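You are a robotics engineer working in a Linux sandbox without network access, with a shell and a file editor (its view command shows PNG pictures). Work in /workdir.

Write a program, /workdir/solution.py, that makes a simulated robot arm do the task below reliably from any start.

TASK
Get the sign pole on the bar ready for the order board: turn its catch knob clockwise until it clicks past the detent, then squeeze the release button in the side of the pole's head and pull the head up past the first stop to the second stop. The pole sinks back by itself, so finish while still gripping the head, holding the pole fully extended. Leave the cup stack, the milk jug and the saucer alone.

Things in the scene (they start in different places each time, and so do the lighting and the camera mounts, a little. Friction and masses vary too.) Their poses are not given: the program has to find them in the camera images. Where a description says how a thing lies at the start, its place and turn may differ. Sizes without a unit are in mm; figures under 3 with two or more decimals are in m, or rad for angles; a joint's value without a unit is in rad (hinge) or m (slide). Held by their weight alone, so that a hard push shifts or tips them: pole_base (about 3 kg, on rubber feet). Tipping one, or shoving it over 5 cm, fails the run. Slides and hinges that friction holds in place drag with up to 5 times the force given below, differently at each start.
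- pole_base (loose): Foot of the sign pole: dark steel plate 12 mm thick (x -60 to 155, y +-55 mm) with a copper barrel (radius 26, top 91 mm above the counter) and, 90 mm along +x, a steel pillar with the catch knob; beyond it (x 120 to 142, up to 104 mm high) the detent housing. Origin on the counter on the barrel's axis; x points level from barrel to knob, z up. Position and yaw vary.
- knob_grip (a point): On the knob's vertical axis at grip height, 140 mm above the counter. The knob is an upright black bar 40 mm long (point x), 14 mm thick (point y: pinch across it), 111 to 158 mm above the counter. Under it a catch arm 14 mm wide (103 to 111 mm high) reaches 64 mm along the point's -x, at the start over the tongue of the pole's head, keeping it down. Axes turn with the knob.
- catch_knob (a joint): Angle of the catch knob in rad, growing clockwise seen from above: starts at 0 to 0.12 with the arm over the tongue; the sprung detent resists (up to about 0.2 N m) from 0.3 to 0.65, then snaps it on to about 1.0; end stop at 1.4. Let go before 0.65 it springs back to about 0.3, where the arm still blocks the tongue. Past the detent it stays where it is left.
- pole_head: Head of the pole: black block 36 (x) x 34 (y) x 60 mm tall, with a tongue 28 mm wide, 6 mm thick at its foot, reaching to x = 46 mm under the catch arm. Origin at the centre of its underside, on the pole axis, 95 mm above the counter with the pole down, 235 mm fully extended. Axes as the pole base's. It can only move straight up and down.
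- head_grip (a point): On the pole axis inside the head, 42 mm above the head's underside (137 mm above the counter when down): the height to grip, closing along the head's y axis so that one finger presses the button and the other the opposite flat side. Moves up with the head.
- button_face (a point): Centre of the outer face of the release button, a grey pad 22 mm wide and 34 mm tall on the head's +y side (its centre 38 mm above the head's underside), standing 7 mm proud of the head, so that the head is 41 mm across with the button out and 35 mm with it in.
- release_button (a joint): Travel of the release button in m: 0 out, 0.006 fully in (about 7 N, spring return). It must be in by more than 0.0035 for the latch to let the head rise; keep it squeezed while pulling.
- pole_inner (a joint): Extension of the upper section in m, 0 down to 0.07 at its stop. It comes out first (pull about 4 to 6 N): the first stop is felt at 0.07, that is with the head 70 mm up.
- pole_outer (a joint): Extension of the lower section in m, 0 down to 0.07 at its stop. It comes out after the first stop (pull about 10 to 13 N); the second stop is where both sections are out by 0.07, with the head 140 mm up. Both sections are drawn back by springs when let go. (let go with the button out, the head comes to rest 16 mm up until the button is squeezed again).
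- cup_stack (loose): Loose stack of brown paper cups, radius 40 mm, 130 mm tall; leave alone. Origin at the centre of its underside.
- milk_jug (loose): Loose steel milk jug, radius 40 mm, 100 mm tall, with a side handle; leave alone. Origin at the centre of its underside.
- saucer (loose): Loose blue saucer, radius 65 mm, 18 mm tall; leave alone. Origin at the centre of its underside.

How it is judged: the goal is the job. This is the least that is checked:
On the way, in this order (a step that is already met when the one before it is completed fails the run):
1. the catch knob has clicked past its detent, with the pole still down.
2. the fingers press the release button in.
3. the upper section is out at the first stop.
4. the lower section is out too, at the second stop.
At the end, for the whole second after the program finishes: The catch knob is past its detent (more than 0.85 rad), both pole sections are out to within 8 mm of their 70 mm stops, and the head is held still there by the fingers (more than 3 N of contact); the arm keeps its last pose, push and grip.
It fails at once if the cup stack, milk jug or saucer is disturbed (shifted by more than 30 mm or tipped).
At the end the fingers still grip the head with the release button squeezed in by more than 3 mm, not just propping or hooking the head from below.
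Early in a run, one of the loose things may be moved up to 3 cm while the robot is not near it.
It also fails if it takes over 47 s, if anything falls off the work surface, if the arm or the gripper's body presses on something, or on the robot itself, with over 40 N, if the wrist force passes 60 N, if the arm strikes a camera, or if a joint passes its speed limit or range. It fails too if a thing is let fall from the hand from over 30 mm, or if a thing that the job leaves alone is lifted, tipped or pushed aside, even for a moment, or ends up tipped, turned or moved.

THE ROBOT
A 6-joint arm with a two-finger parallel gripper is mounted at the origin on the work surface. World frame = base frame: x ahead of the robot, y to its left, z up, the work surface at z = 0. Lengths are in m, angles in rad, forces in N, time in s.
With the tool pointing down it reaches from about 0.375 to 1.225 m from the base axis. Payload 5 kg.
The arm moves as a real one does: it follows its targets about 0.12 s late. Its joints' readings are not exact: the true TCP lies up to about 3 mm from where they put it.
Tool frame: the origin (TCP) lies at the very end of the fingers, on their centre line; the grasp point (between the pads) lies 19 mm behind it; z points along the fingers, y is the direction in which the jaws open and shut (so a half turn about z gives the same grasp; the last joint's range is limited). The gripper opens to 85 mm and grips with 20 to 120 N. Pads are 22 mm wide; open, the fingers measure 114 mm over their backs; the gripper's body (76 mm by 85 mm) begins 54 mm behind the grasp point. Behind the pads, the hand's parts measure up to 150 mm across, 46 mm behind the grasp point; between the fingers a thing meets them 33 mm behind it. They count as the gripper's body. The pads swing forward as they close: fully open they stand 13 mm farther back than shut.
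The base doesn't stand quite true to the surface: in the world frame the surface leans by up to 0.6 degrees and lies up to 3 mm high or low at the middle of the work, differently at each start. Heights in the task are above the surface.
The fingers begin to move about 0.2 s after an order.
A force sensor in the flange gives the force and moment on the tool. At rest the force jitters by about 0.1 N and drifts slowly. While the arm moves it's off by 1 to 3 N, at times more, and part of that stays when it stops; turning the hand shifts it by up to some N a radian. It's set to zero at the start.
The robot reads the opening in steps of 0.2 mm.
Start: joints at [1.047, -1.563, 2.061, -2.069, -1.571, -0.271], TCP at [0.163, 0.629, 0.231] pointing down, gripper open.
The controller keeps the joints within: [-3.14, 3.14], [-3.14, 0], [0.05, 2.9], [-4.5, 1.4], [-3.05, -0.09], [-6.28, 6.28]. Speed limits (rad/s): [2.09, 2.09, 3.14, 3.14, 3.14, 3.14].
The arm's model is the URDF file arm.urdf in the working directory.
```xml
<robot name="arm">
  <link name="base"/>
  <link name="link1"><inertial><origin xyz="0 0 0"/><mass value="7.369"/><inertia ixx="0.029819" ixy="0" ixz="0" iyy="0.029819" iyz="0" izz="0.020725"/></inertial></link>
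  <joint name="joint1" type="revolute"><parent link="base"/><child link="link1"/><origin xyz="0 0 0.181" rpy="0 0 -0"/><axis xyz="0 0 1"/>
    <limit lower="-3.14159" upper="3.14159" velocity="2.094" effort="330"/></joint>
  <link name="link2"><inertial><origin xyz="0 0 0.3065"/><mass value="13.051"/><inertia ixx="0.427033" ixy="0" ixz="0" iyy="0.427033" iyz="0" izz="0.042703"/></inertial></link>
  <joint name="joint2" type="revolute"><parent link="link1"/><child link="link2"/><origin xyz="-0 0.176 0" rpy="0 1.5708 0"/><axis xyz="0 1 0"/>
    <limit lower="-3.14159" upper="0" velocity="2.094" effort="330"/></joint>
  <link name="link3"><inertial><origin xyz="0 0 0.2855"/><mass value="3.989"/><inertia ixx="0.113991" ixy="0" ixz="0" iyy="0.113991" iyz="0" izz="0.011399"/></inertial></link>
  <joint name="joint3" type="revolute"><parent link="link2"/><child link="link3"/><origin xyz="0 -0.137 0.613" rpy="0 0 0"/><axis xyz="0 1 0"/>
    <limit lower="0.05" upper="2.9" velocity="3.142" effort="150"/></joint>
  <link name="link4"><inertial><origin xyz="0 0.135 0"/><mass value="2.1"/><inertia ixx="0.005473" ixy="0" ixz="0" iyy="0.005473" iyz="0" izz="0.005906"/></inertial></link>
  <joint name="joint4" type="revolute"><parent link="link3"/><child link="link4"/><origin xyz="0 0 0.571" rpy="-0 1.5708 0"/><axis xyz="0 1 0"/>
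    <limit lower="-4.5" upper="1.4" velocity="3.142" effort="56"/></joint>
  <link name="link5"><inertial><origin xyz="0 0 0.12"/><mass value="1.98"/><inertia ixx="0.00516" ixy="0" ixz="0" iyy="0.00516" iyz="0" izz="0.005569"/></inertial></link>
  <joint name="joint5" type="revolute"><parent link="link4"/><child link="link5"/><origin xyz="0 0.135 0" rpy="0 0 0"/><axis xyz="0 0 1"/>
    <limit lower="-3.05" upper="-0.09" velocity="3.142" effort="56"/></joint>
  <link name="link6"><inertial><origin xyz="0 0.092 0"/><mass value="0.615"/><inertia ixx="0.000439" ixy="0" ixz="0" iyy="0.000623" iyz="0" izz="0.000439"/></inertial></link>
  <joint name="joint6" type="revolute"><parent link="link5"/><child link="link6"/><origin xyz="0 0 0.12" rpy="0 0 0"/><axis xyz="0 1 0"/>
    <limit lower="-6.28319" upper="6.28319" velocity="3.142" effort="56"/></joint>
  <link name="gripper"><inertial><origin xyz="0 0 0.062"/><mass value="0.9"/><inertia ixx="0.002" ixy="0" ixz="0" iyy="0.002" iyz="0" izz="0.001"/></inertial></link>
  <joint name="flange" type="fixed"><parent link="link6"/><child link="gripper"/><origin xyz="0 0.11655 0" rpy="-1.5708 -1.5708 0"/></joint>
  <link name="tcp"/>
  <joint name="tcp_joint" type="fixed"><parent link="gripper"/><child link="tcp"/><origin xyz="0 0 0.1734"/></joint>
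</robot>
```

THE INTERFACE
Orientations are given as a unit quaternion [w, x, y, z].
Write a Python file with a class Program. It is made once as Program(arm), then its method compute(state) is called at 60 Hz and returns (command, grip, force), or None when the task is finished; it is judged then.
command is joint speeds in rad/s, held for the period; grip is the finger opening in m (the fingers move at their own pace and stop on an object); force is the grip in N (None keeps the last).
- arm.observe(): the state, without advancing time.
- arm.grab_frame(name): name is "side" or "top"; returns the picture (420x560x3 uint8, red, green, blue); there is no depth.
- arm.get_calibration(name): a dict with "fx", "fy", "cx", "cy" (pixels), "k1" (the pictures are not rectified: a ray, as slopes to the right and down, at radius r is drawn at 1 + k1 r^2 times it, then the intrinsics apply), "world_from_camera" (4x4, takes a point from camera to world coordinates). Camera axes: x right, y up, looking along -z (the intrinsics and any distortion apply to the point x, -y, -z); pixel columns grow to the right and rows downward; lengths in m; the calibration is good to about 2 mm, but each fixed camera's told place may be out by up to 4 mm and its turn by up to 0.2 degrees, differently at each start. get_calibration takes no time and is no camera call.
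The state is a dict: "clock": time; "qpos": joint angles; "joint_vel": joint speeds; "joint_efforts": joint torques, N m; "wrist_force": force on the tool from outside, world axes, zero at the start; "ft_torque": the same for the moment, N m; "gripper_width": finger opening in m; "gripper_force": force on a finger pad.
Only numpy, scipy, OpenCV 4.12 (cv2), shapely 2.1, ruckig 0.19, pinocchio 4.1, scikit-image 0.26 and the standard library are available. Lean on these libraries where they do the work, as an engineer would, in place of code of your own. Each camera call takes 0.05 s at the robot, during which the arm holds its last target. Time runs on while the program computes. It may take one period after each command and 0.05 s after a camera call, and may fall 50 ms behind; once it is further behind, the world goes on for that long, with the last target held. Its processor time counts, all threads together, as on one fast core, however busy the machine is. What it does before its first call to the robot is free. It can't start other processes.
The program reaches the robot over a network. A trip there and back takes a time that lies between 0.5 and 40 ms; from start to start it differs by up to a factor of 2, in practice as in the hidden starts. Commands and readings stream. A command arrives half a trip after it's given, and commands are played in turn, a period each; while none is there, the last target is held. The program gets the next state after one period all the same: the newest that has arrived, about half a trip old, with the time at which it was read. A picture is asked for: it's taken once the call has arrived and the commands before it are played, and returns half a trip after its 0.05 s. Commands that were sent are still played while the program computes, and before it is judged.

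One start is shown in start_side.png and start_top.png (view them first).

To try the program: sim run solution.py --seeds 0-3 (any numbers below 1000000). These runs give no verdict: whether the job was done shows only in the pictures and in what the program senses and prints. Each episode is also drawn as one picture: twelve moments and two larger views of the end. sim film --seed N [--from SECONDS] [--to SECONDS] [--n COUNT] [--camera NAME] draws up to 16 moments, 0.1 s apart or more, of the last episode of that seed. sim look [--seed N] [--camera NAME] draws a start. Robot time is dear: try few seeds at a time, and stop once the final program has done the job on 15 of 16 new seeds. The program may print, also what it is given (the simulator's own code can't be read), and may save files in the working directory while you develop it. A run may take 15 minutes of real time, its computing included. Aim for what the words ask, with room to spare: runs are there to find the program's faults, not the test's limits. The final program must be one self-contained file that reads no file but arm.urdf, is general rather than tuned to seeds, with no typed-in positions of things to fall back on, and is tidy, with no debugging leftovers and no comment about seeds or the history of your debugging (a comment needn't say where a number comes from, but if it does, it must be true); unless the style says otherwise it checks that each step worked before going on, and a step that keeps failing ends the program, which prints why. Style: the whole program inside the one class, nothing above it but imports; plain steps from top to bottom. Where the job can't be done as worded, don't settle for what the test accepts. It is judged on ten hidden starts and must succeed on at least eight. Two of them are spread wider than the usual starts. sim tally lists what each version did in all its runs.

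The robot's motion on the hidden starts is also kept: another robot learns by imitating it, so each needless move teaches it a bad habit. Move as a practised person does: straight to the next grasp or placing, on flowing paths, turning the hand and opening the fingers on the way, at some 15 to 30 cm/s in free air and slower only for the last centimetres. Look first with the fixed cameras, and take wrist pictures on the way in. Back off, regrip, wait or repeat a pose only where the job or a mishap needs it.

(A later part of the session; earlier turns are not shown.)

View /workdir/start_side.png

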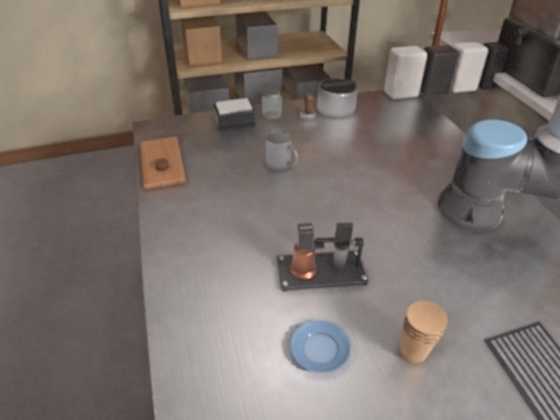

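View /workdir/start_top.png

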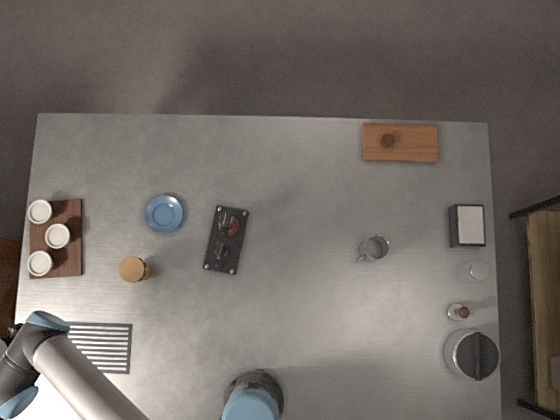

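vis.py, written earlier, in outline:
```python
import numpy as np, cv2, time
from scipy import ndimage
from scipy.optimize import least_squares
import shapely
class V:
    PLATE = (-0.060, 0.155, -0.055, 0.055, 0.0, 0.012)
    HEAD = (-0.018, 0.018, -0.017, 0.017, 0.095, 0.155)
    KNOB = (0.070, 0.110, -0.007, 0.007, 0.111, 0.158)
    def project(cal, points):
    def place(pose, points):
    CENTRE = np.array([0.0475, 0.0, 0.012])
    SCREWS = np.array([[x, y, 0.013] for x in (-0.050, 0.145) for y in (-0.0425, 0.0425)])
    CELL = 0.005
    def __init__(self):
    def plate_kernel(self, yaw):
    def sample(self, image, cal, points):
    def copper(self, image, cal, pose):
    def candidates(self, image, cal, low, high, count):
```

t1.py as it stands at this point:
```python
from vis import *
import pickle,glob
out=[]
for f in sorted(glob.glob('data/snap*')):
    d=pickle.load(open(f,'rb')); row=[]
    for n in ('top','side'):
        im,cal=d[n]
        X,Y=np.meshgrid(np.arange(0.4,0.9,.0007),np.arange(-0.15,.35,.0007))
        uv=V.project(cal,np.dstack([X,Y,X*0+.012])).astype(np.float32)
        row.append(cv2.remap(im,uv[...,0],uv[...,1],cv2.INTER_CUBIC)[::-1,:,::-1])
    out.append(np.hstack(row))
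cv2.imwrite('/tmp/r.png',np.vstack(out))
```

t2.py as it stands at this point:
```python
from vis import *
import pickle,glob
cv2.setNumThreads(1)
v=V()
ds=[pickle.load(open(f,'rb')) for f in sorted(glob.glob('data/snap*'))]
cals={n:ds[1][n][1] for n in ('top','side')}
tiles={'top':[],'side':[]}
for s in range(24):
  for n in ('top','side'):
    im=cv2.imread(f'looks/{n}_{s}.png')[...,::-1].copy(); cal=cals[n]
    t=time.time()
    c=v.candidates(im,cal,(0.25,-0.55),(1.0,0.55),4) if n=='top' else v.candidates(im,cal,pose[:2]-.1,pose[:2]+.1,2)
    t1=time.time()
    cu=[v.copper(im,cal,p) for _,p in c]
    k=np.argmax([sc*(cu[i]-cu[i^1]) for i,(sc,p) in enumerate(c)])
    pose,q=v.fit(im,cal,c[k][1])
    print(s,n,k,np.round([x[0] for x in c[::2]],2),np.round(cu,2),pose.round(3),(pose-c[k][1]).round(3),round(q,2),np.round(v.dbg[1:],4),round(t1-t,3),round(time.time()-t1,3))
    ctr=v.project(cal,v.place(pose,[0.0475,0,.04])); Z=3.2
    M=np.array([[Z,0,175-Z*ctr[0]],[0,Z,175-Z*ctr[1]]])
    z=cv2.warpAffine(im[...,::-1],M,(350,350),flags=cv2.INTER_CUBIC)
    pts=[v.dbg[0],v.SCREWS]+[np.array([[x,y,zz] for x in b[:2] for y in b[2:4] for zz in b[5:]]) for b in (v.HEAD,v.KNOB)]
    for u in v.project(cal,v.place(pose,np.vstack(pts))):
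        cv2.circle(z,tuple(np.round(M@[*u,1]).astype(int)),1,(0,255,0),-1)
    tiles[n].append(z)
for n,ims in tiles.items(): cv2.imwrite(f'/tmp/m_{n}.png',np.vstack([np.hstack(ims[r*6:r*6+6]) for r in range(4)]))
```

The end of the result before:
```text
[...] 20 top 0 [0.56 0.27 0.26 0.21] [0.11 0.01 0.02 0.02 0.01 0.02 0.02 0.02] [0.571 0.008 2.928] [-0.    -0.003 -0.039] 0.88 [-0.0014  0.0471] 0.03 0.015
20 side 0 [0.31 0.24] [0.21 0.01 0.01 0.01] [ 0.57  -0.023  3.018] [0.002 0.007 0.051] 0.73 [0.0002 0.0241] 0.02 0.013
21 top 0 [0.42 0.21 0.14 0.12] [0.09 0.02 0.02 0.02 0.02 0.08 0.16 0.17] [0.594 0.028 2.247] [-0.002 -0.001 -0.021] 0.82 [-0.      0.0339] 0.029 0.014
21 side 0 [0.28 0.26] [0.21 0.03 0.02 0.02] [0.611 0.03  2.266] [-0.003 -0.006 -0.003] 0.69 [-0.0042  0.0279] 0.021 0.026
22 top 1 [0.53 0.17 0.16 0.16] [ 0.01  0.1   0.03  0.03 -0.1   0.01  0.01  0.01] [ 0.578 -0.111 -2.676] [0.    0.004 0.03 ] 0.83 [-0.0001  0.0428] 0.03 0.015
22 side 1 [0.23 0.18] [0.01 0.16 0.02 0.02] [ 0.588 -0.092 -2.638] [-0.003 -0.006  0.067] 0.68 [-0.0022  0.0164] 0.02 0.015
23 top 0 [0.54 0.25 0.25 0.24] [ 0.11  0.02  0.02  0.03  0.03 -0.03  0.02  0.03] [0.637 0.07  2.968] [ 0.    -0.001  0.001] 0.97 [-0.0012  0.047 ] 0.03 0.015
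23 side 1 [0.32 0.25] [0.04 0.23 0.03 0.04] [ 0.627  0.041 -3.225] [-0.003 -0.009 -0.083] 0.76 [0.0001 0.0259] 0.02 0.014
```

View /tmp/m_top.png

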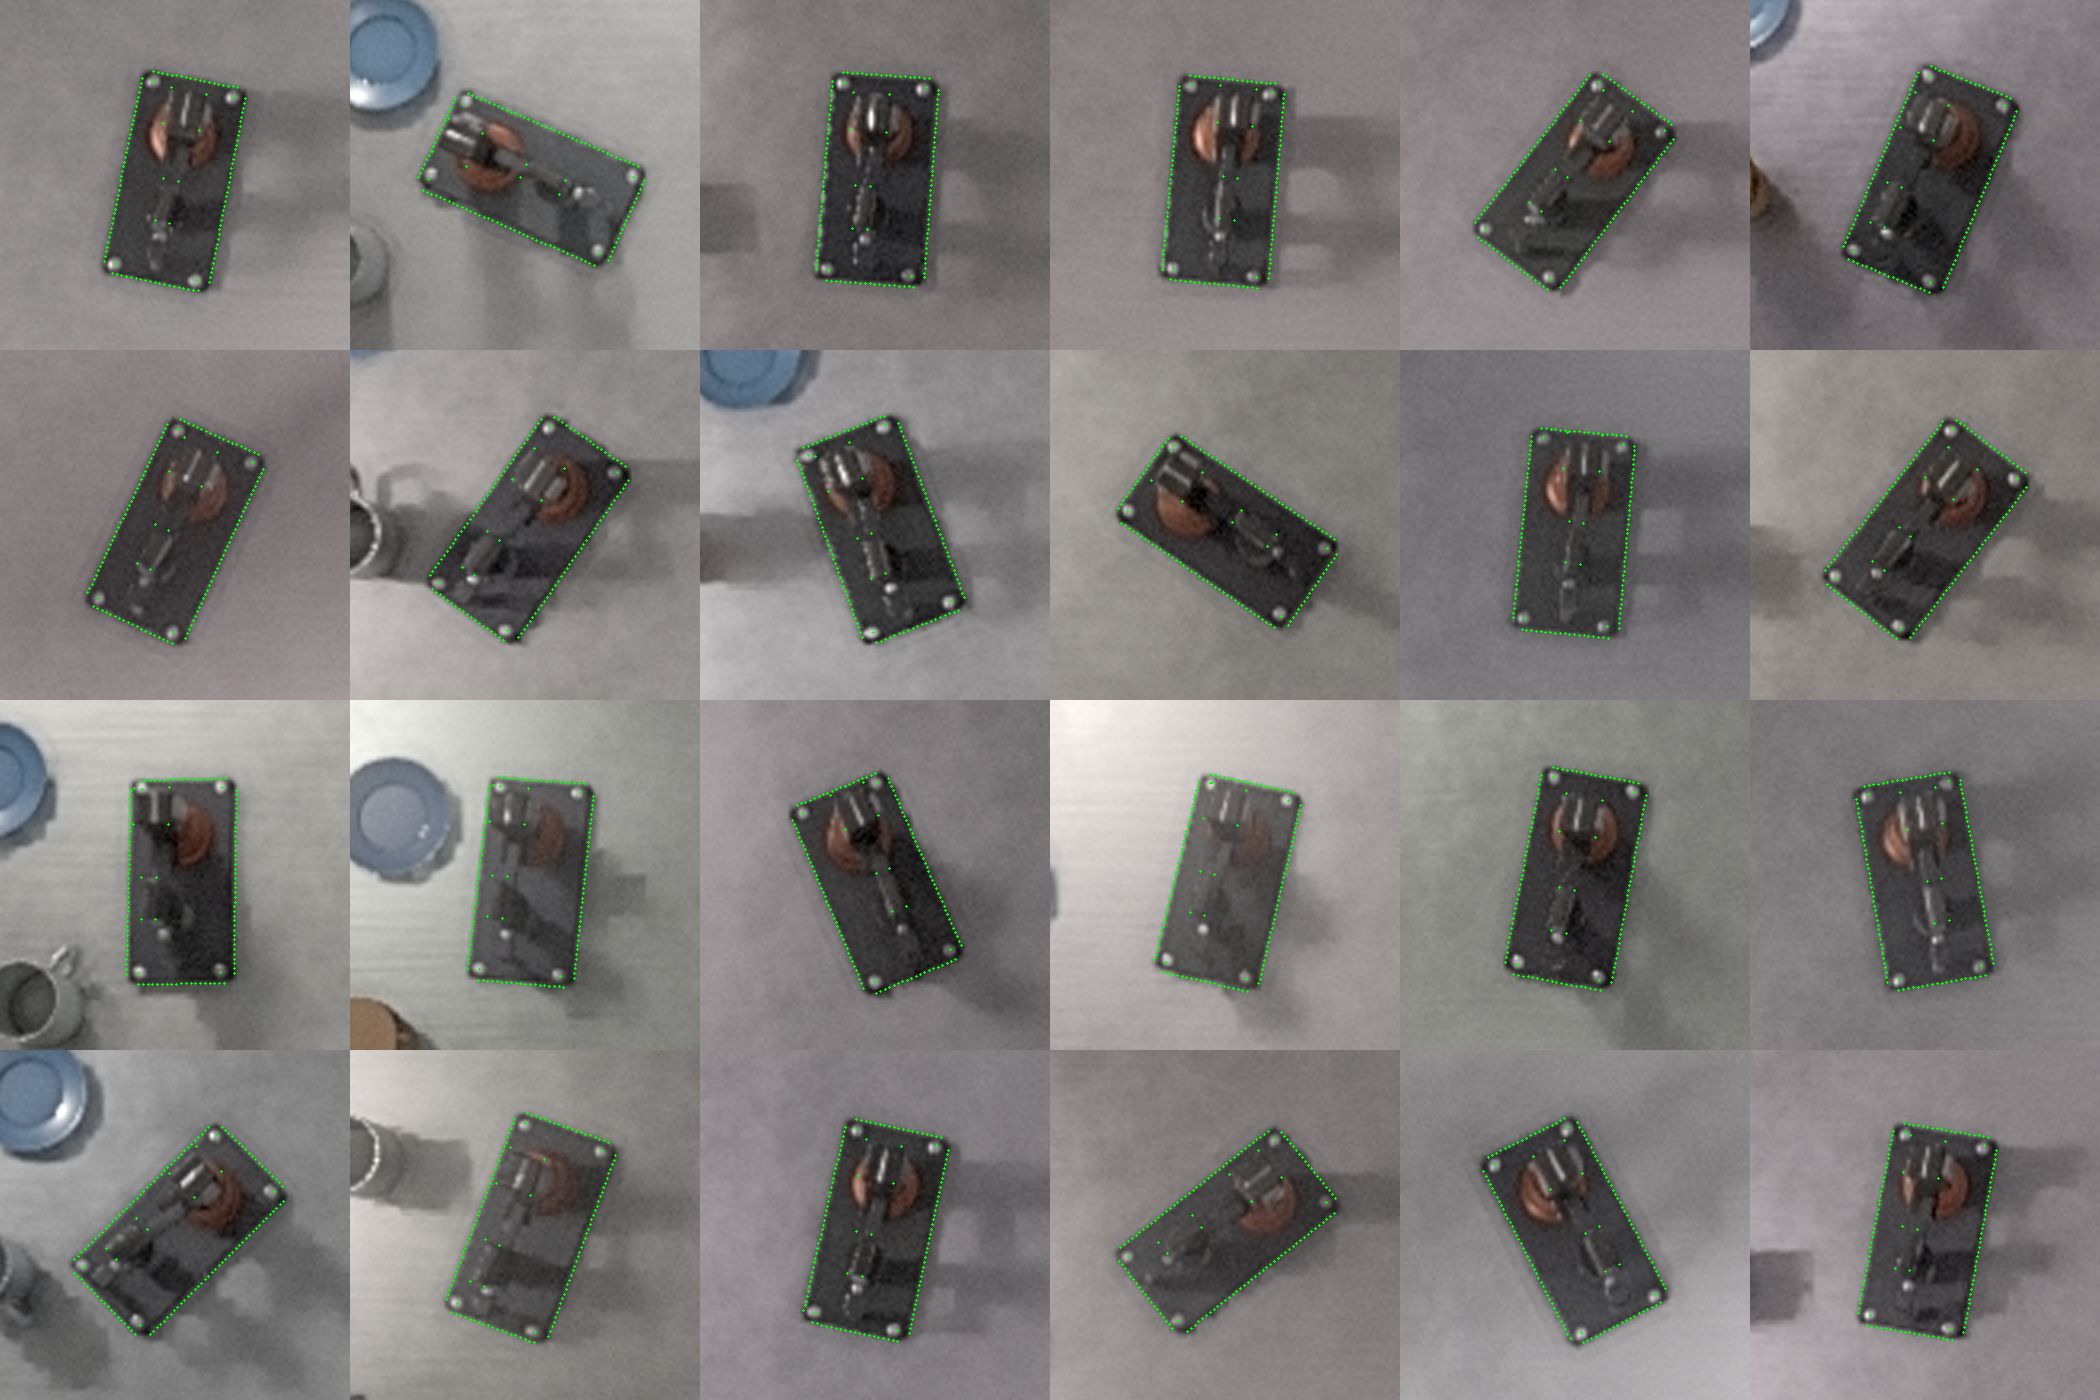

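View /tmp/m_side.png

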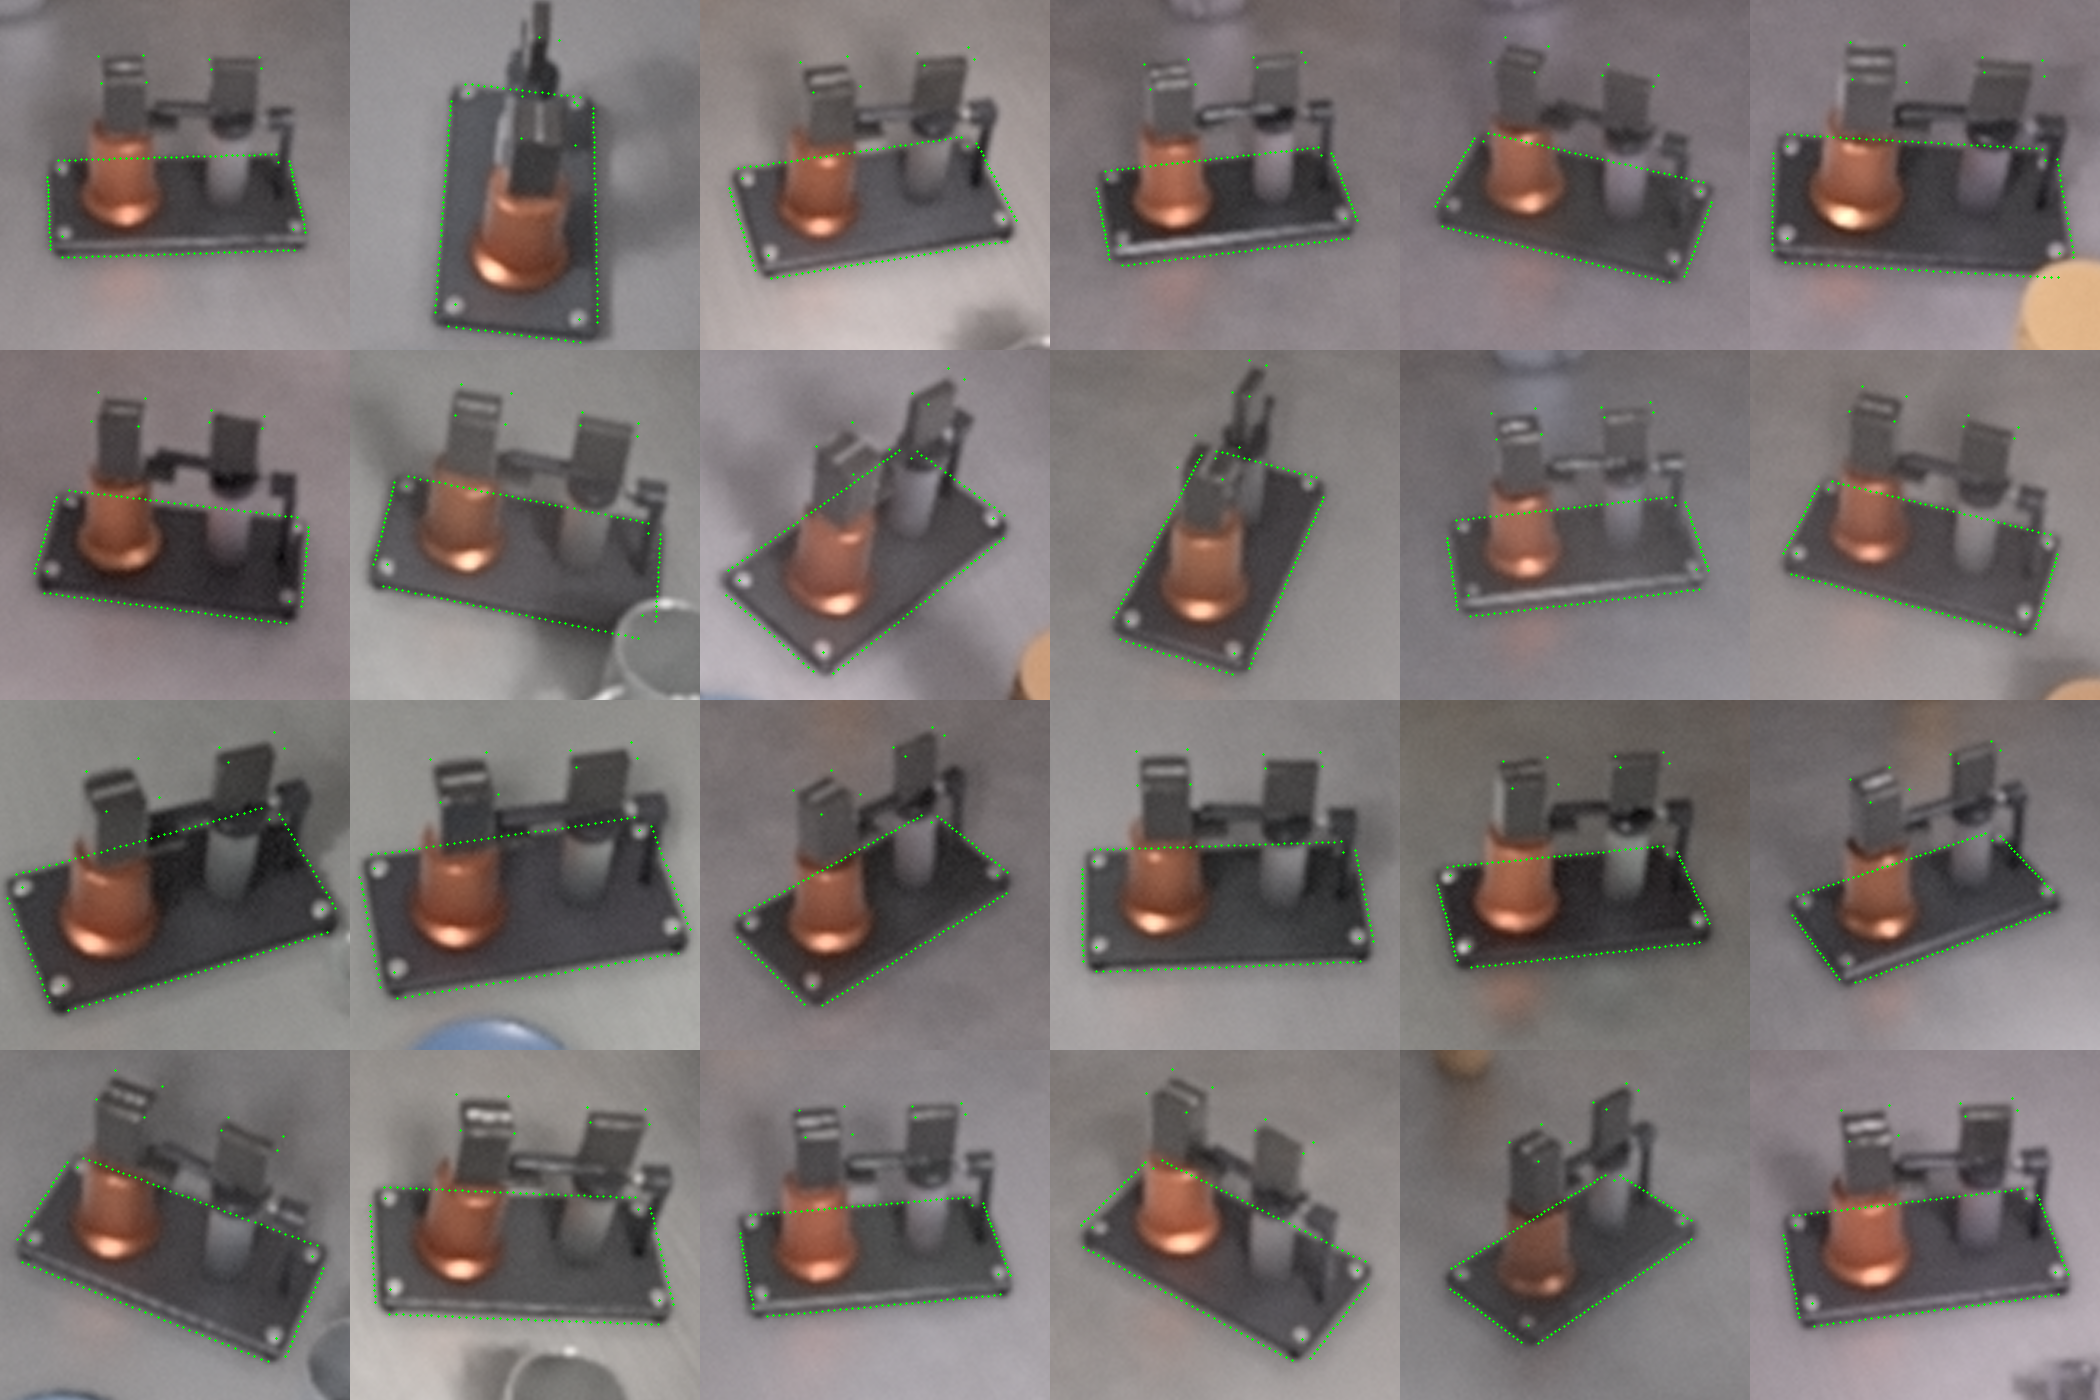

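```bash
cd /workdir; cat > solution.py <<'E'
import cv2
import numpy as np
import pinocchio as pin
from ruckig import InputParameter, Ruckig, Trajectory
from scipy import ndimage
from scipy.optimize import least_squares


class Program:
    DT = 1 / 60
    ATTEMPTS = 3

    PLATE_CORNERS = np.array([[-0.06, -0.055], [0.155, -0.055], [0.155, 0.055], [-0.06, 0.055]])
    PLATE_CENTRE = np.array([0.0475, 0.0, 0.012])
    SCREWS = np.array([[x, y, 0.013] for x in (-0.05, 0.145) for y in (-0.0425, 0.0425)])
    KNOB_GRIP = np.array([0.09, 0.0, 0.140])
    HEAD_GRIP = np.array([0.0, 0.0005, 0.137])
    KNOB_START, KNOB_END = 0.06, 1.1
    KNOB_WIDTH, HEAD_WIDTH = 0.014, 0.035
    STROKE = 0.140
    PAD_DEPTH = 0.019
    CELL, KERNEL_CELLS = 0.005, 28

    def __init__(self, arm):
        cv2.setNumThreads(1)
        self.arm = arm
        self.model = pin.buildModelFromUrdf("arm.urdf")
        self.data = self.model.createData()
        self.tcp = self.model.getFrameId("tcp")
        self.yaws = np.radians(np.arange(0, 180, 5))
        self.kernels = [self.plate_kernel(yaw) for yaw in self.yaws]
        self.opening, self.squeeze = 0.085, 30.0
        self.legs = []
        self.steps = self.job()

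    def compute(self, state):
        self.state = state
        try:
            next(self.steps)
        except StopIteration:
            return None
        return self.joint_speeds(), self.opening, self.squeeze

    def job(self):
        self.q = np.array(self.state["qpos"])
        self.goal = self.hand_pose(self.q)
        self.locate()
        print("pole", self.pole, self.side_pose)
        self.phase = "travel"
        self.opening = 0.045
        knob = self.grasp_pose(self.KNOB_GRIP, self.KNOB_START)
        self.add_leg(knob + [0, 0, 0.075, 0], 0.28)
        yield from self.run_legs(lead=0.3)
        self.look_again()
        self.phase = "descend"
        knob = self.grasp_pose(self.KNOB_GRIP, self.KNOB_START)
        self.add_leg(knob, 0.15)
        yield from self.run_legs()
        self.phase = "settle"
        yield from self.wait(0.2)
        self.phase = "close"
        yield from self.close_on(self.KNOB_WIDTH)
        print("offset", self.goal - knob, self.state["gripper_width"])
        self.phase = "turn"
        self.add_leg(self.goal - [0, 0, 0, self.KNOB_END - self.KNOB_START], 0.1, turn=0.9)
        while self.legs:
            self.comply()
            yield
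        for _ in range(15):
            self.comply()
            yield
        print("offset", self.goal - knob, self.state["gripper_width"])
        self.pole[:2] += (self.goal - knob)[:2]
        self.phase = "open"
        self.opening = 0.062
        yield from self.wait(0.35)
        self.phase = "hop"
        head = self.grasp_pose(self.HEAD_GRIP, 0, near=knob[3])
        self.add_leg(self.goal + [0, 0, 0.058, 0], 0.2)
        yield from self.run_legs(lead=0.25)
        self.add_leg([*head[:2], self.goal[2], head[3]], 0.2)
        yield from self.run_legs(lead=0.3)
        self.add_leg(head, 0.15)
        yield from self.run_legs()
        self.phase = "settle2"
        yield from self.wait(0.2)
        self.phase = "close2"
        self.squeeze = 50.0
        yield from self.close_on(self.HEAD_WIDTH)
        print("offset", self.goal - head, self.state["gripper_width"])
        self.phase = "pull"
        self.add_leg(self.goal + [0, 0, self.STROKE - 0.008, 0], 0.10)
        while self.legs:
            self.comply()
            yield
        self.phase = "creep"
        for _ in range(90):
            self.goal[2] += 0.008 * self.DT
            self.comply()
            if self.force()[2] < -19:
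                break
            yield
        self.phase = "hold"
        yield from self.wait(0.5)

    def force(self):
        return np.array(self.state["wrist_force"]) - self.tare

    def comply(self):
        push = self.force()[:2]
        size = np.linalg.norm(push)
        if size > 1.5:
            self.goal[:2] += push / size * min(0.0015 * (size - 1.5), 0.02) * self.DT

    def close_on(self, width):
        self.tare = np.array(self.state["wrist_force"])
        self.opening = width + 0.018
        while self.opening > width - 0.008:
            self.opening -= 0.025 * self.DT
            self.comply()
            yield
        self.opening = 0.0
        for _ in range(40):
            self.comply()
            yield

    def grasp_pose(self, point, angle, near=None):
        near = self.goal[3] if near is None else near
        x, y, z = self.place(self.pole, point)
        yaw = near + (self.pole[2] - angle - near + np.pi / 2) % np.pi - np.pi / 2
        return np.array([x, y, z - self.PAD_DEPTH, yaw])

    # ---- motion
    def add_leg(self, goal, speed, turn=1.8):
        step = np.asarray(goal) - self.goal
        time = max(np.linalg.norm(step[:3]) / speed, abs(step[3]) / turn, 0.01)
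        limits = InputParameter(1)
        limits.current_position, limits.target_position = [1.0], [0.0]
        limits.max_velocity = [1 / time]
        limits.max_acceleration = [4 / time]
        limits.max_jerk = [25 / time]
        profile = Trajectory(1)
        Ruckig(1).calculate(limits, profile)
        self.legs.append({"step": step, "profile": profile, "time": 0.0})
        self.goal = self.goal + step

    def run_legs(self, lead=0.0):
        while any(leg["profile"].duration - leg["time"] > lead for leg in self.legs):
            yield

    def wait(self, seconds):
        for _ in range(round(seconds / self.DT)):
            yield

    def joint_speeds(self):
        for leg in self.legs:
            leg["time"] += self.DT
        self.legs = [leg for leg in self.legs if leg["time"] < leg["profile"].duration]
        self.target = self.goal - sum(leg["step"] * leg["profile"].at_time(leg["time"])[0][0] for leg in self.legs)
        rotation = pin.rpy.rpyToMatrix(np.pi, 0.0, self.target[3])
        jacobian = pin.computeFrameJacobian(self.model, self.data, self.q, self.tcp, pin.LOCAL_WORLD_ALIGNED)
        pin.framesForwardKinematics(self.model, self.data, self.q)
        now = self.data.oMf[self.tcp]
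        error = np.r_[self.target[:3] - now.translation, pin.log3(rotation @ now.rotation.T)]
        speeds = np.linalg.solve(jacobian, error) / self.DT
        speeds /= max(1.0, np.max(abs(speeds) / (0.8 * self.model.velocityLimit)))
        self.q = self.q + speeds * self.DT
        return speeds

    def hand_pose(self, q):
        pin.framesForwardKinematics(self.model, self.data, np.asarray(q))
        frame = self.data.oMf[self.tcp]
        return np.r_[frame.translation, np.arctan2(frame.rotation[1, 0], frame.rotation[0, 0])]

    # ---- vision
    def locate(self):
        top, side = self.view("top"), self.view("side")
        guesses = self.plate_guesses(top, [0.65, 0.0], [0.4, 0.6], range(len(self.yaws)))[:4]
        scored = []
        for contrast, pose in guesses:
            other = np.r_[self.place(pose, 2 * self.PLATE_CENTRE)[:2], pose[2] - np.pi]
            copper = sum(self.copper(view, pose) - self.copper(view, other) for view in (top, side))
            scored.append((contrast * abs(copper), pose if copper > 0 else other))
        top_pose, top_match = self.fit_plate(top, max(scored, key=lambda s: s[0])[1])
        self.side_pose, side_match = self.fit_plate(side, top_pose)
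        print("top", top_pose, top_match, side_match)
        information, total = np.diag([0, 0, 1.5]), np.zeros(3)
        for view, pose in ((top, top_pose), (side, self.side_pose)):
            centre = self.place(pose, self.PLATE_CENTRE)
            ray = centre - view["eye"]
            across = (np.eye(3) - np.outer(ray, ray) / (ray @ ray))
            information = information + across
            total += across @ (centre - [0, 0, self.PLATE_CENTRE[2]])
        centre = np.linalg.solve(information, total)
        print("z", centre[2])
        yaw = (top_pose[2] + self.side_pose[2]) / 2
        self.pole = np.r_[self.place([*centre[:2], yaw], -self.PLATE_CENTRE)[:2], yaw]

    def look_again(self):
        side = self.view("side")
        off = abs((self.yaws - self.side_pose[2] + np.pi / 2) % np.pi - np.pi / 2)
        centre = self.place(self.side_pose, self.PLATE_CENTRE)
        pose = self.plate_guesses(side, centre, [0.045, 0.045], np.flatnonzero(off < 0.2))[0][1]
        centre = self.place(pose, self.PLATE_CENTRE)
        pose = np.r_[self.place([*centre[:2], self.side_pose[2]], -self.PLATE_CENTRE)[:2], self.side_pose[2]]
        pose, match = self.fit_plate(side, pose)
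        print("again", pose - self.side_pose, match)
        self.pole += pose - self.side_pose
        self.side_pose = pose

    def view(self, name):
        view = dict(self.arm.get_calibration(name))
        frame = np.asarray(view["world_from_camera"])
        view["axes"], view["eye"] = frame[:3, :3], frame[:3, 3]
        view["rgb"] = self.arm.grab_frame(name).astype(np.float32)
        view["grey"] = np.log(view["rgb"][..., 0] + 10)
        return view

    @staticmethod
    def place(pose, points):
        c, s = np.cos(pose[2]), np.sin(pose[2])
        return np.asarray(points) @ np.array([[c, s, 0], [-s, c, 0], [0, 0, 1]]) + [pose[0], pose[1], 0]

    @staticmethod
    def sample(view, layer, points):
        p = (points - view["eye"]) @ view["axes"]
        ray = p[..., :2] * [1, -1] / -p[..., 2:]
        ray *= 1 + view["k1"] * (ray ** 2).sum(-1, keepdims=True)
        pixels = (ray * [view["fx"], view["fy"]] + [view["cx"], view["cy"]]).astype(np.float32)
        return cv2.remap(view[layer], pixels, None, cv2.INTER_LINEAR, borderMode=cv2.BORDER_REPLICATE)

    def plate_kernel(self, yaw):
        n = self.KERNEL_CELLS
        x, y = np.mgrid[-n:n + 1, -n:n + 1] * self.CELL
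        along, across = x * np.cos(yaw) + y * np.sin(yaw), y * np.cos(yaw) - x * np.sin(yaw)
        half = np.ptp(self.PLATE_CORNERS, axis=0) / 2
        outside = np.maximum(abs(along) - half[0], abs(across) - half[1])
        rim, ring = (outside < 0) & (outside > -0.018), (outside > 0) & (outside < 0.018)
        return (ring / ring.sum() - rim / rim.sum()).astype(np.float32)

    def plate_guesses(self, view, middle, span, turns):
        n = self.KERNEL_CELLS
        rows, cols = np.round(np.divide(span, self.CELL)).astype(int) + n
        x, y = np.mgrid[-rows:rows + 1, -cols:cols + 1] * self.CELL
        grid = np.dstack([x + middle[0], y + middle[1], np.full_like(x, 0.009)])
        flat = self.sample(view, "grey", grid)
        scores = np.array([cv2.matchTemplate(flat, self.kernels[k], cv2.TM_CCORR) for k in turns])
        best = scores.max(0)
        guesses = []
        for i, j in np.argwhere(best == ndimage.maximum_filter(best, 15)):
            yaw = self.yaws[turns[scores[:, i, j].argmax()]]
            origin = self.place([*grid[i + n, j + n, :2], yaw], -self.PLATE_CENTRE)
            guesses.append((best[i, j], np.r_[origin[:2], yaw]))
        return sorted(guesses, key=lambda guess: -guess[0])

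    def copper(self, view, pose):
        angle, z = np.meshgrid(np.linspace(0, 2 * np.pi, 16, endpoint=False), [0.02, 0.04, 0.06])
        barrel = np.dstack([0.026 * np.cos(angle), 0.026 * np.sin(angle), z])
        red, green, _ = self.sample(view, "rgb", self.place(pose, barrel)).T
        return np.mean((red - green) / (red + green + 1))

    def fit_plate(self, view, pose):
        points, normals = [], []
        for a, b in zip(self.PLATE_CORNERS, np.roll(self.PLATE_CORNERS, -1, 0)):
            length = np.linalg.norm(b - a)
            normal = np.array([b[1] - a[1], a[0] - b[0], 0]) / length
            facing = self.place([0, 0, pose[2]], normal) @ (view["eye"] - self.place(pose, [*a, 0])) > 0
            for s in np.arange(0.01, length - 0.009, 0.005):
                points.append([*(a + (b - a) * s / length), 0.003 if facing else 0.011])
                normals.append(normal)
        points, normals = np.array(points), np.array(normals)
        edges = len(points)
        all_points = np.vstack([points, np.repeat(self.SCREWS, 2, 0)])
        all_normals = np.vstack([normals, np.tile(np.eye(3)[:2], (4, 1))])
        design = np.c_[all_normals[:, :2], np.cross(all_points, all_normals)[:, 2] * 10, np.arange(edges + 8) < edges]
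        patch = np.dstack([*np.mgrid[-24:25, -24:25] * 0.0005, np.zeros((49, 49))])
        for reach in (0.018, 0.010, 0.006, 0.006):
            steps = np.arange(-reach - 0.004, reach + 0.004, 0.0005)
            lines = self.place(pose, points[:, None] + steps[:, None] * normals[:, None])
            slope = ndimage.gaussian_filter1d(self.sample(view, "grey", lines), 3, axis=1, order=1)[:, 8:-8]
            shift = np.r_[steps[8:-8][slope.argmax(1)], np.zeros(8)]
            weight = np.r_[np.clip(slope.max(1) / np.median(slope.max(1)), 0, 1), np.zeros(8)]
            if reach < 0.01:
                for k, screw in enumerate(self.SCREWS):
                    grey = self.sample(view, "grey", self.place(pose, screw + patch))
                    blob = (cv2.GaussianBlur(grey, (0, 0), 5) - cv2.GaussianBlur(grey, (0, 0), 9))[14:-14, 14:-14]
                    rows = slice(edges + 2 * k, edges + 2 * k + 2)
                    shift[rows] = patch[14:-14, 14:-14].reshape(-1, 3)[blob.argmax(), :2]
                    weight[rows] = 12 * np.clip(blob.max() / 0.12, 0, 1) ** 2
            x, trust = np.zeros(4), weight
            for _ in range(10):
                root = np.sqrt(trust)
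                x = np.linalg.lstsq(design * root[:, None], shift * root, rcond=None)[0]
                trust = weight / (1 + ((design @ x - shift) / (reach / 5)) ** 2) ** 2
            pose = np.r_[self.place(pose, [x[0], x[1], 0])[:2], pose[2] + 10 * x[2]]
        self.dbg = (all_points, x[3], (design @ x - shift)[edges:], trust[edges:])
        return pose, np.mean((abs(design @ x - shift) < 0.0025)[:edges] & (weight[:edges] > 0.4))
E
cat > t3.py <<'E'
import numpy as np, cv2, pickle, glob, time
from solution import Program
from vis import V
np.set_printoptions(precision=4,suppress=True,linewidth=200)
ds=[pickle.load(open(f,'rb')) for f in sorted(glob.glob('data/snap*'))]
class A:
    def get_calibration(s,n): return s.d[n][1]
    def grab_frame(s,n): return s.d[n][0]
a=A(); p=Program(a)
for d in ds:
    a.d=d; t=time.time(); p.locate(); t1=time.time(); print(p.pole,p.side_pose,t1-t); p.look_again(); print(time.time()-t1, p.dbg[1:])
res={'top':[],'side':[]}
for s in range(24):
    a.d={n:(cv2.imread(f'looks/{n}_{s}.png')[...,::-1],ds[1][n][1]) for n in res}
    top,side=p.view('top'),p.view('side')
    pose=p.plate_guesses(top,[.65,0],[.4,.6],range(36))[0][1]
    other=np.r_[p.place(pose, 2 * p.PLATE_CENTRE)[:2], pose[2] - np.pi]
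    if p.copper(top,other)>p.copper(top,pose): pose=other
    tp,m=p.fit_plate(top,pose); res['top'].append(p.dbg[2])
    p.side_pose=tp.copy(); p.pole=tp.copy(); p.look_again();p.look_again(); res['side'].append(p.dbg[2]); print(s,m,p.dbg[1],(p.dbg[2]*1000).round(1),p.dbg[3].round(0))
for n in res: print(n,np.median(res[n],0)*1000)
E
python3 t3.py
```

```text
top [ 0.5257  0.2957 -2.0119] 0.5932203389830508 0.7542372881355932
z 0.0009125958016342091
[ 0.5277  0.2926 -2.0104] [ 0.529   0.2884 -2.0089] 0.10781621932983398
again [-0.      0.      0.0002] 0.7627118644067796
0.016331195831298828 (np.float64(-0.0006406988196213857), array([-0.    , -0.0012,  0.0004, -0.0007, -0.0005, -0.0005, -0.0001, -0.    ]), array([11.9992,  2.9278,  9.6909,  6.5394,  8.6398,  8.6279,  9.2188,  9.3389]))
top [ 0.6013 -0.0671  2.9462] 0.9152542372881356 0.7288135593220338
z 0.00030922064325330357
[ 0.5992 -0.0665  2.9465] [ 0.597  -0.0665  2.9468] 0.07253336906433105
again [ 0.0004 -0.0002 -0.0044] 0.7627118644067796
0.016045093536376953 (np.float64(-0.0008112207938322419), array([-0.0017, -0.0044, -0.0026,  0.0001, -0.0002, -0.0038,  0.0034, -0.0053]), array([ 1.2837,  0.0573,  0.3858, 11.8523, 10.2246,  0.0936,  0.0188,  0.0039]))
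again [-0.0041  0.0009  0.0044] 0.7542372881355932
again [-0.      0.     -0.0002] 0.7457627118644068
0 0.9152542372881356 -0.0006301410806622083 [-1.  -4.6 -2.  -0.1 -0.  -3.5  4.  -5. ] [ 4.  0.  1. 12. 12.  0.  0.  0.]
again [-0.0066 -0.0118  0.0258] 0.8135593220338984
again [-0.0001 -0.0002 -0.0004] 0.8220338983050848
1 0.6440677966101694 -0.00033289408098889764 [-0.4 -1.8  1.8 -1.8 -1.4 -0.1  0.3 -0.1] [10.  1.  1.  1.  2. 12.  8.  9.]
again [-0.0125  0.001   0.0235] 0.6779661016949152
again [-0.0002  0.0001  0.0018] 0.6779661016949152
2 0.9745762711864406 -0.0026062698047752443 [-1.1 -2.8 -3.2  2.2  3.9 -0.2  0.3  1.8] [ 3.  0.  0.  1.  0. 12.  8.  1.]
again [0.0012 0.0543 0.0225] 0.711864406779661
again [0.0002 0.002  0.0057] 0.652542372881356
3 0.9576271186440678 -0.002523516472447076 [-4.2 -5.3 -4.9 -0.3  0.3 -3.9  2.6 -4.9] [ 0.  0.  0.  7. 10.  0.  0.  0.]
again [0.0336 0.0372 0.0761] 0.652542372881356
again [-0.      0.0002  0.0043] 0.652542372881356
4 0.940677966101695 -0.0022720610467071504 [-4.6 -3.4 -5.  -5.4 -0.1 -3.1 -0.   0.9] [ 0.  0.  0.  0. 12.  0. 12.  5.]
again [-0.0014  0.0095  0.0545] 0.7457627118644068
again [-0.0003 -0.0003 -0.0073] 0.7627118644067796
5 0.788135593220339 -0.002252945977489132 [ 0.1 -3.2 -3.2  1.8  3.1 -2.9  2.3  1.6] [12.  0.  0.  1.  0.  0.  1.  1.]
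again [0.0306 0.0295 0.0233] 0.7542372881355932
again [-0.0002 -0.0006 -0.0073] 0.7372881355932204
6 0.8898305084745762 -0.0044112801525416495 [-4.3 -3.2 -4.4  1.8  2.7 -4.5  0.1  0.5] [ 0.  0.  0.  1.  0.  0. 12.  9.]
again [-0.009  -0.0119  0.0878] 0.711864406779661
again [ 0.0001 -0.0002 -0.0029] 0.711864406779661
7 0.8813559322033898 0.0022597963822086867 [ 0.3  2.5 -0.7  0.   3.3 -5.2 -5.2  4.8] [11.  0.  7. 12.  0.  0.  0.  0.]
again [-0.0142 -0.0155  0.0725] 0.6610169491525424
again [-0.0001  0.0001 -0.0011] 0.6779661016949152
8 0.8135593220338984 -0.0019771130959575123 [-0.1 -0.1 -1.   2.9  3.9  0.2  5.  -5.3] [12. 12.  4.  0.  0. 11.  0.  0.]
again [-0.0011 -0.0012 -0.0151] 0.7457627118644068
again [ 0.     -0.     -0.0003] 0.7457627118644068
9 0.9322033898305084 -0.001535341189873076 [-0.8 -0.2 -0.3  2.8  3.7 -0.2  1.2 -3.7] [ 6. 12. 11.  0.  0. 12.  1.  0.]
again [-0.0273  0.0098  0.0301] 0.6186440677966102
again [ 0.     -0.      0.0002] 0.6016949152542372
10 0.7542372881355932 -0.0001410746330944906 [-0.6 -5.  -1.2  0.   5.4 -3.7 -4.7  4.3] [ 3.  0.  3. 12.  0.  0.  0.  0.]
again [ 0.0216 -0.0087  0.0559] 0.6779661016949152
again [-0.0001  0.0001 -0.0013] 0.7033898305084746
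11 0.9152542372881356 0.00019468483920506214 [-3.1  0.  -1.5 -1.5  0.4  0.2 -0.5 -0.8] [ 0. 12.  0.  0. 10. 11.  8.  6.]
again [-0.0201 -0.0301  0.0474] 0.635593220338983
again [-0.     -0.      0.0004] 0.6440677966101694
12 0.9322033898305084 -0.0014826493056800613 [ 3.1 -0.   0.1  0.5  2.1  0.6 -3.4 -0.9] [ 0. 12. 12.  9.  1.  8.  0.  5.]
again [-0.0022  0.0166  0.0077] 0.7033898305084746
again [-0.0002  0.0002  0.0037] 0.6864406779661016
13 0.9830508474576272 -0.0023338018378034554 [-1.2 -3.1 -2.9  1.4  3.8 -0.3  0.6  2.7] [ 3.  0.  0.  2.  0. 10.  7.  0.]
again [-0.0195  0.0266  0.0451] 0.711864406779661
again [ 0.0002 -0.     -0.0019] 0.7033898305084746
14 0.923728813559322 -0.0029622932005349857 [-0.2 -2.5 -0.5  1.5  2.3 -3.4  0.5  0.1] [11.  0.  9.  2.  1.  0.  4.  5.]
again [-0.0222  0.0199  0.0298] 0.7288135593220338
again [-0.0003 -0.     -0.0006] 0.7457627118644068
15 0.9745762711864406 -0.002298862959346249 [-0.5 -2.4 -2.1  0.1  4.  -0.2  5.4 -1.2] [ 9.  0.  1. 12.  0. 11.  0.  1.]
again [0.0187 0.0072 0.0988] 0.6186440677966102
again [ 0.0002 -0.0001 -0.0004] 0.6101694915254238
16 0.9576271186440678 -0.0007599141866964423 [ 4.4 -0.4  1.1  1.1 -0.1  0.2 -3.4 -0.3] [ 0.  9.  4.  4. 12. 11.  0. 11.]
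again [-0.0099  0.0011 -0.0692] 0.2711864406779661
again [ 0.      0.     -0.0028] 0.2542372881355932
17 0.7711864406779662 -0.000403080558934324 [-4.2  5.  -5.  -1.  -4.2 -3.2  0.  -3.2] [0. 0. 0. 0. 0. 0. 7. 0.]
again [-0.0378  0.0137  0.0455] 0.6440677966101694
again [0.0001 0.     0.0005] 0.635593220338983
18 0.7966101694915254 -0.00010525793527627383 [-4.4 -1.9 -4.3  0.1  0.1 -1.  -0.8  0.5] [ 0.  1.  0.  7. 12.  4.  5.  9.]
again [ 0.0297 -0.012   0.0258] 0.7372881355932204
again [0.     0.0003 0.0023] 0.7203389830508474
19 0.923728813559322 -0.0024502329572037755 [-2.8 -2.6 -3.3 -0.1  1.7 -1.8  0.2  0.2] [ 0.  0.  0. 12.  1.  1. 11. 11.]
again [-0.0024 -0.0349  0.0695] 0.7033898305084746
again [0.     0.0025 0.0229] 0.7627118644067796
20 0.864406779661017 0.0014735785240176337 [ 3.1 -1.8 -0.1 -0.3 -0.4 -2.  -2.6 -5. ] [ 0.  1. 12. 11. 10.  1.  0.  0.]
again [ 0.0177 -0.0002 -0.0012] 0.5847457627118644
again [0.0001 0.0003 0.0032] 0.5847457627118644
21 0.864406779661017 -0.0028898691553057116 [-4.7 -2.1  4.3  2.4  0.8 -4.6 -0.2  0.4] [ 0.  1.  0.  0.  6.  0. 11.  9.]
again [0.0098 0.0181 0.0391] 0.7033898305084746
again [ 0.      0.0001 -0.0005] 0.6864406779661016
22 0.847457627118644 -0.00109862431347225 [-0.7 -4.3 -0.5  0.2  0.3 -2.8 -5.   1.2] [ 5.  0.  9. 11.  5.  0.  0.  0.]
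again [-0.0117 -0.0295  0.0988] 0.7288135593220338
again [-0.0001 -0.     -0.0005] 0.6949152542372882
23 0.9745762711864406 0.0017559215838878037 [ 1.4  0.1 -1.7 -1.9 -0.1 -0.1 -2.2 -0.6] [ 2. 12.  1.  1. 12. 12.  1.  7.]
top [-1.2956  0.2092 -1.7559  2.489   0.4508  0.2929  0.3347  2.413 ]
side [-0.7487 -2.2477 -1.598   0.0656  1.2097 -1.8702  0.0826 -0.0316]
```

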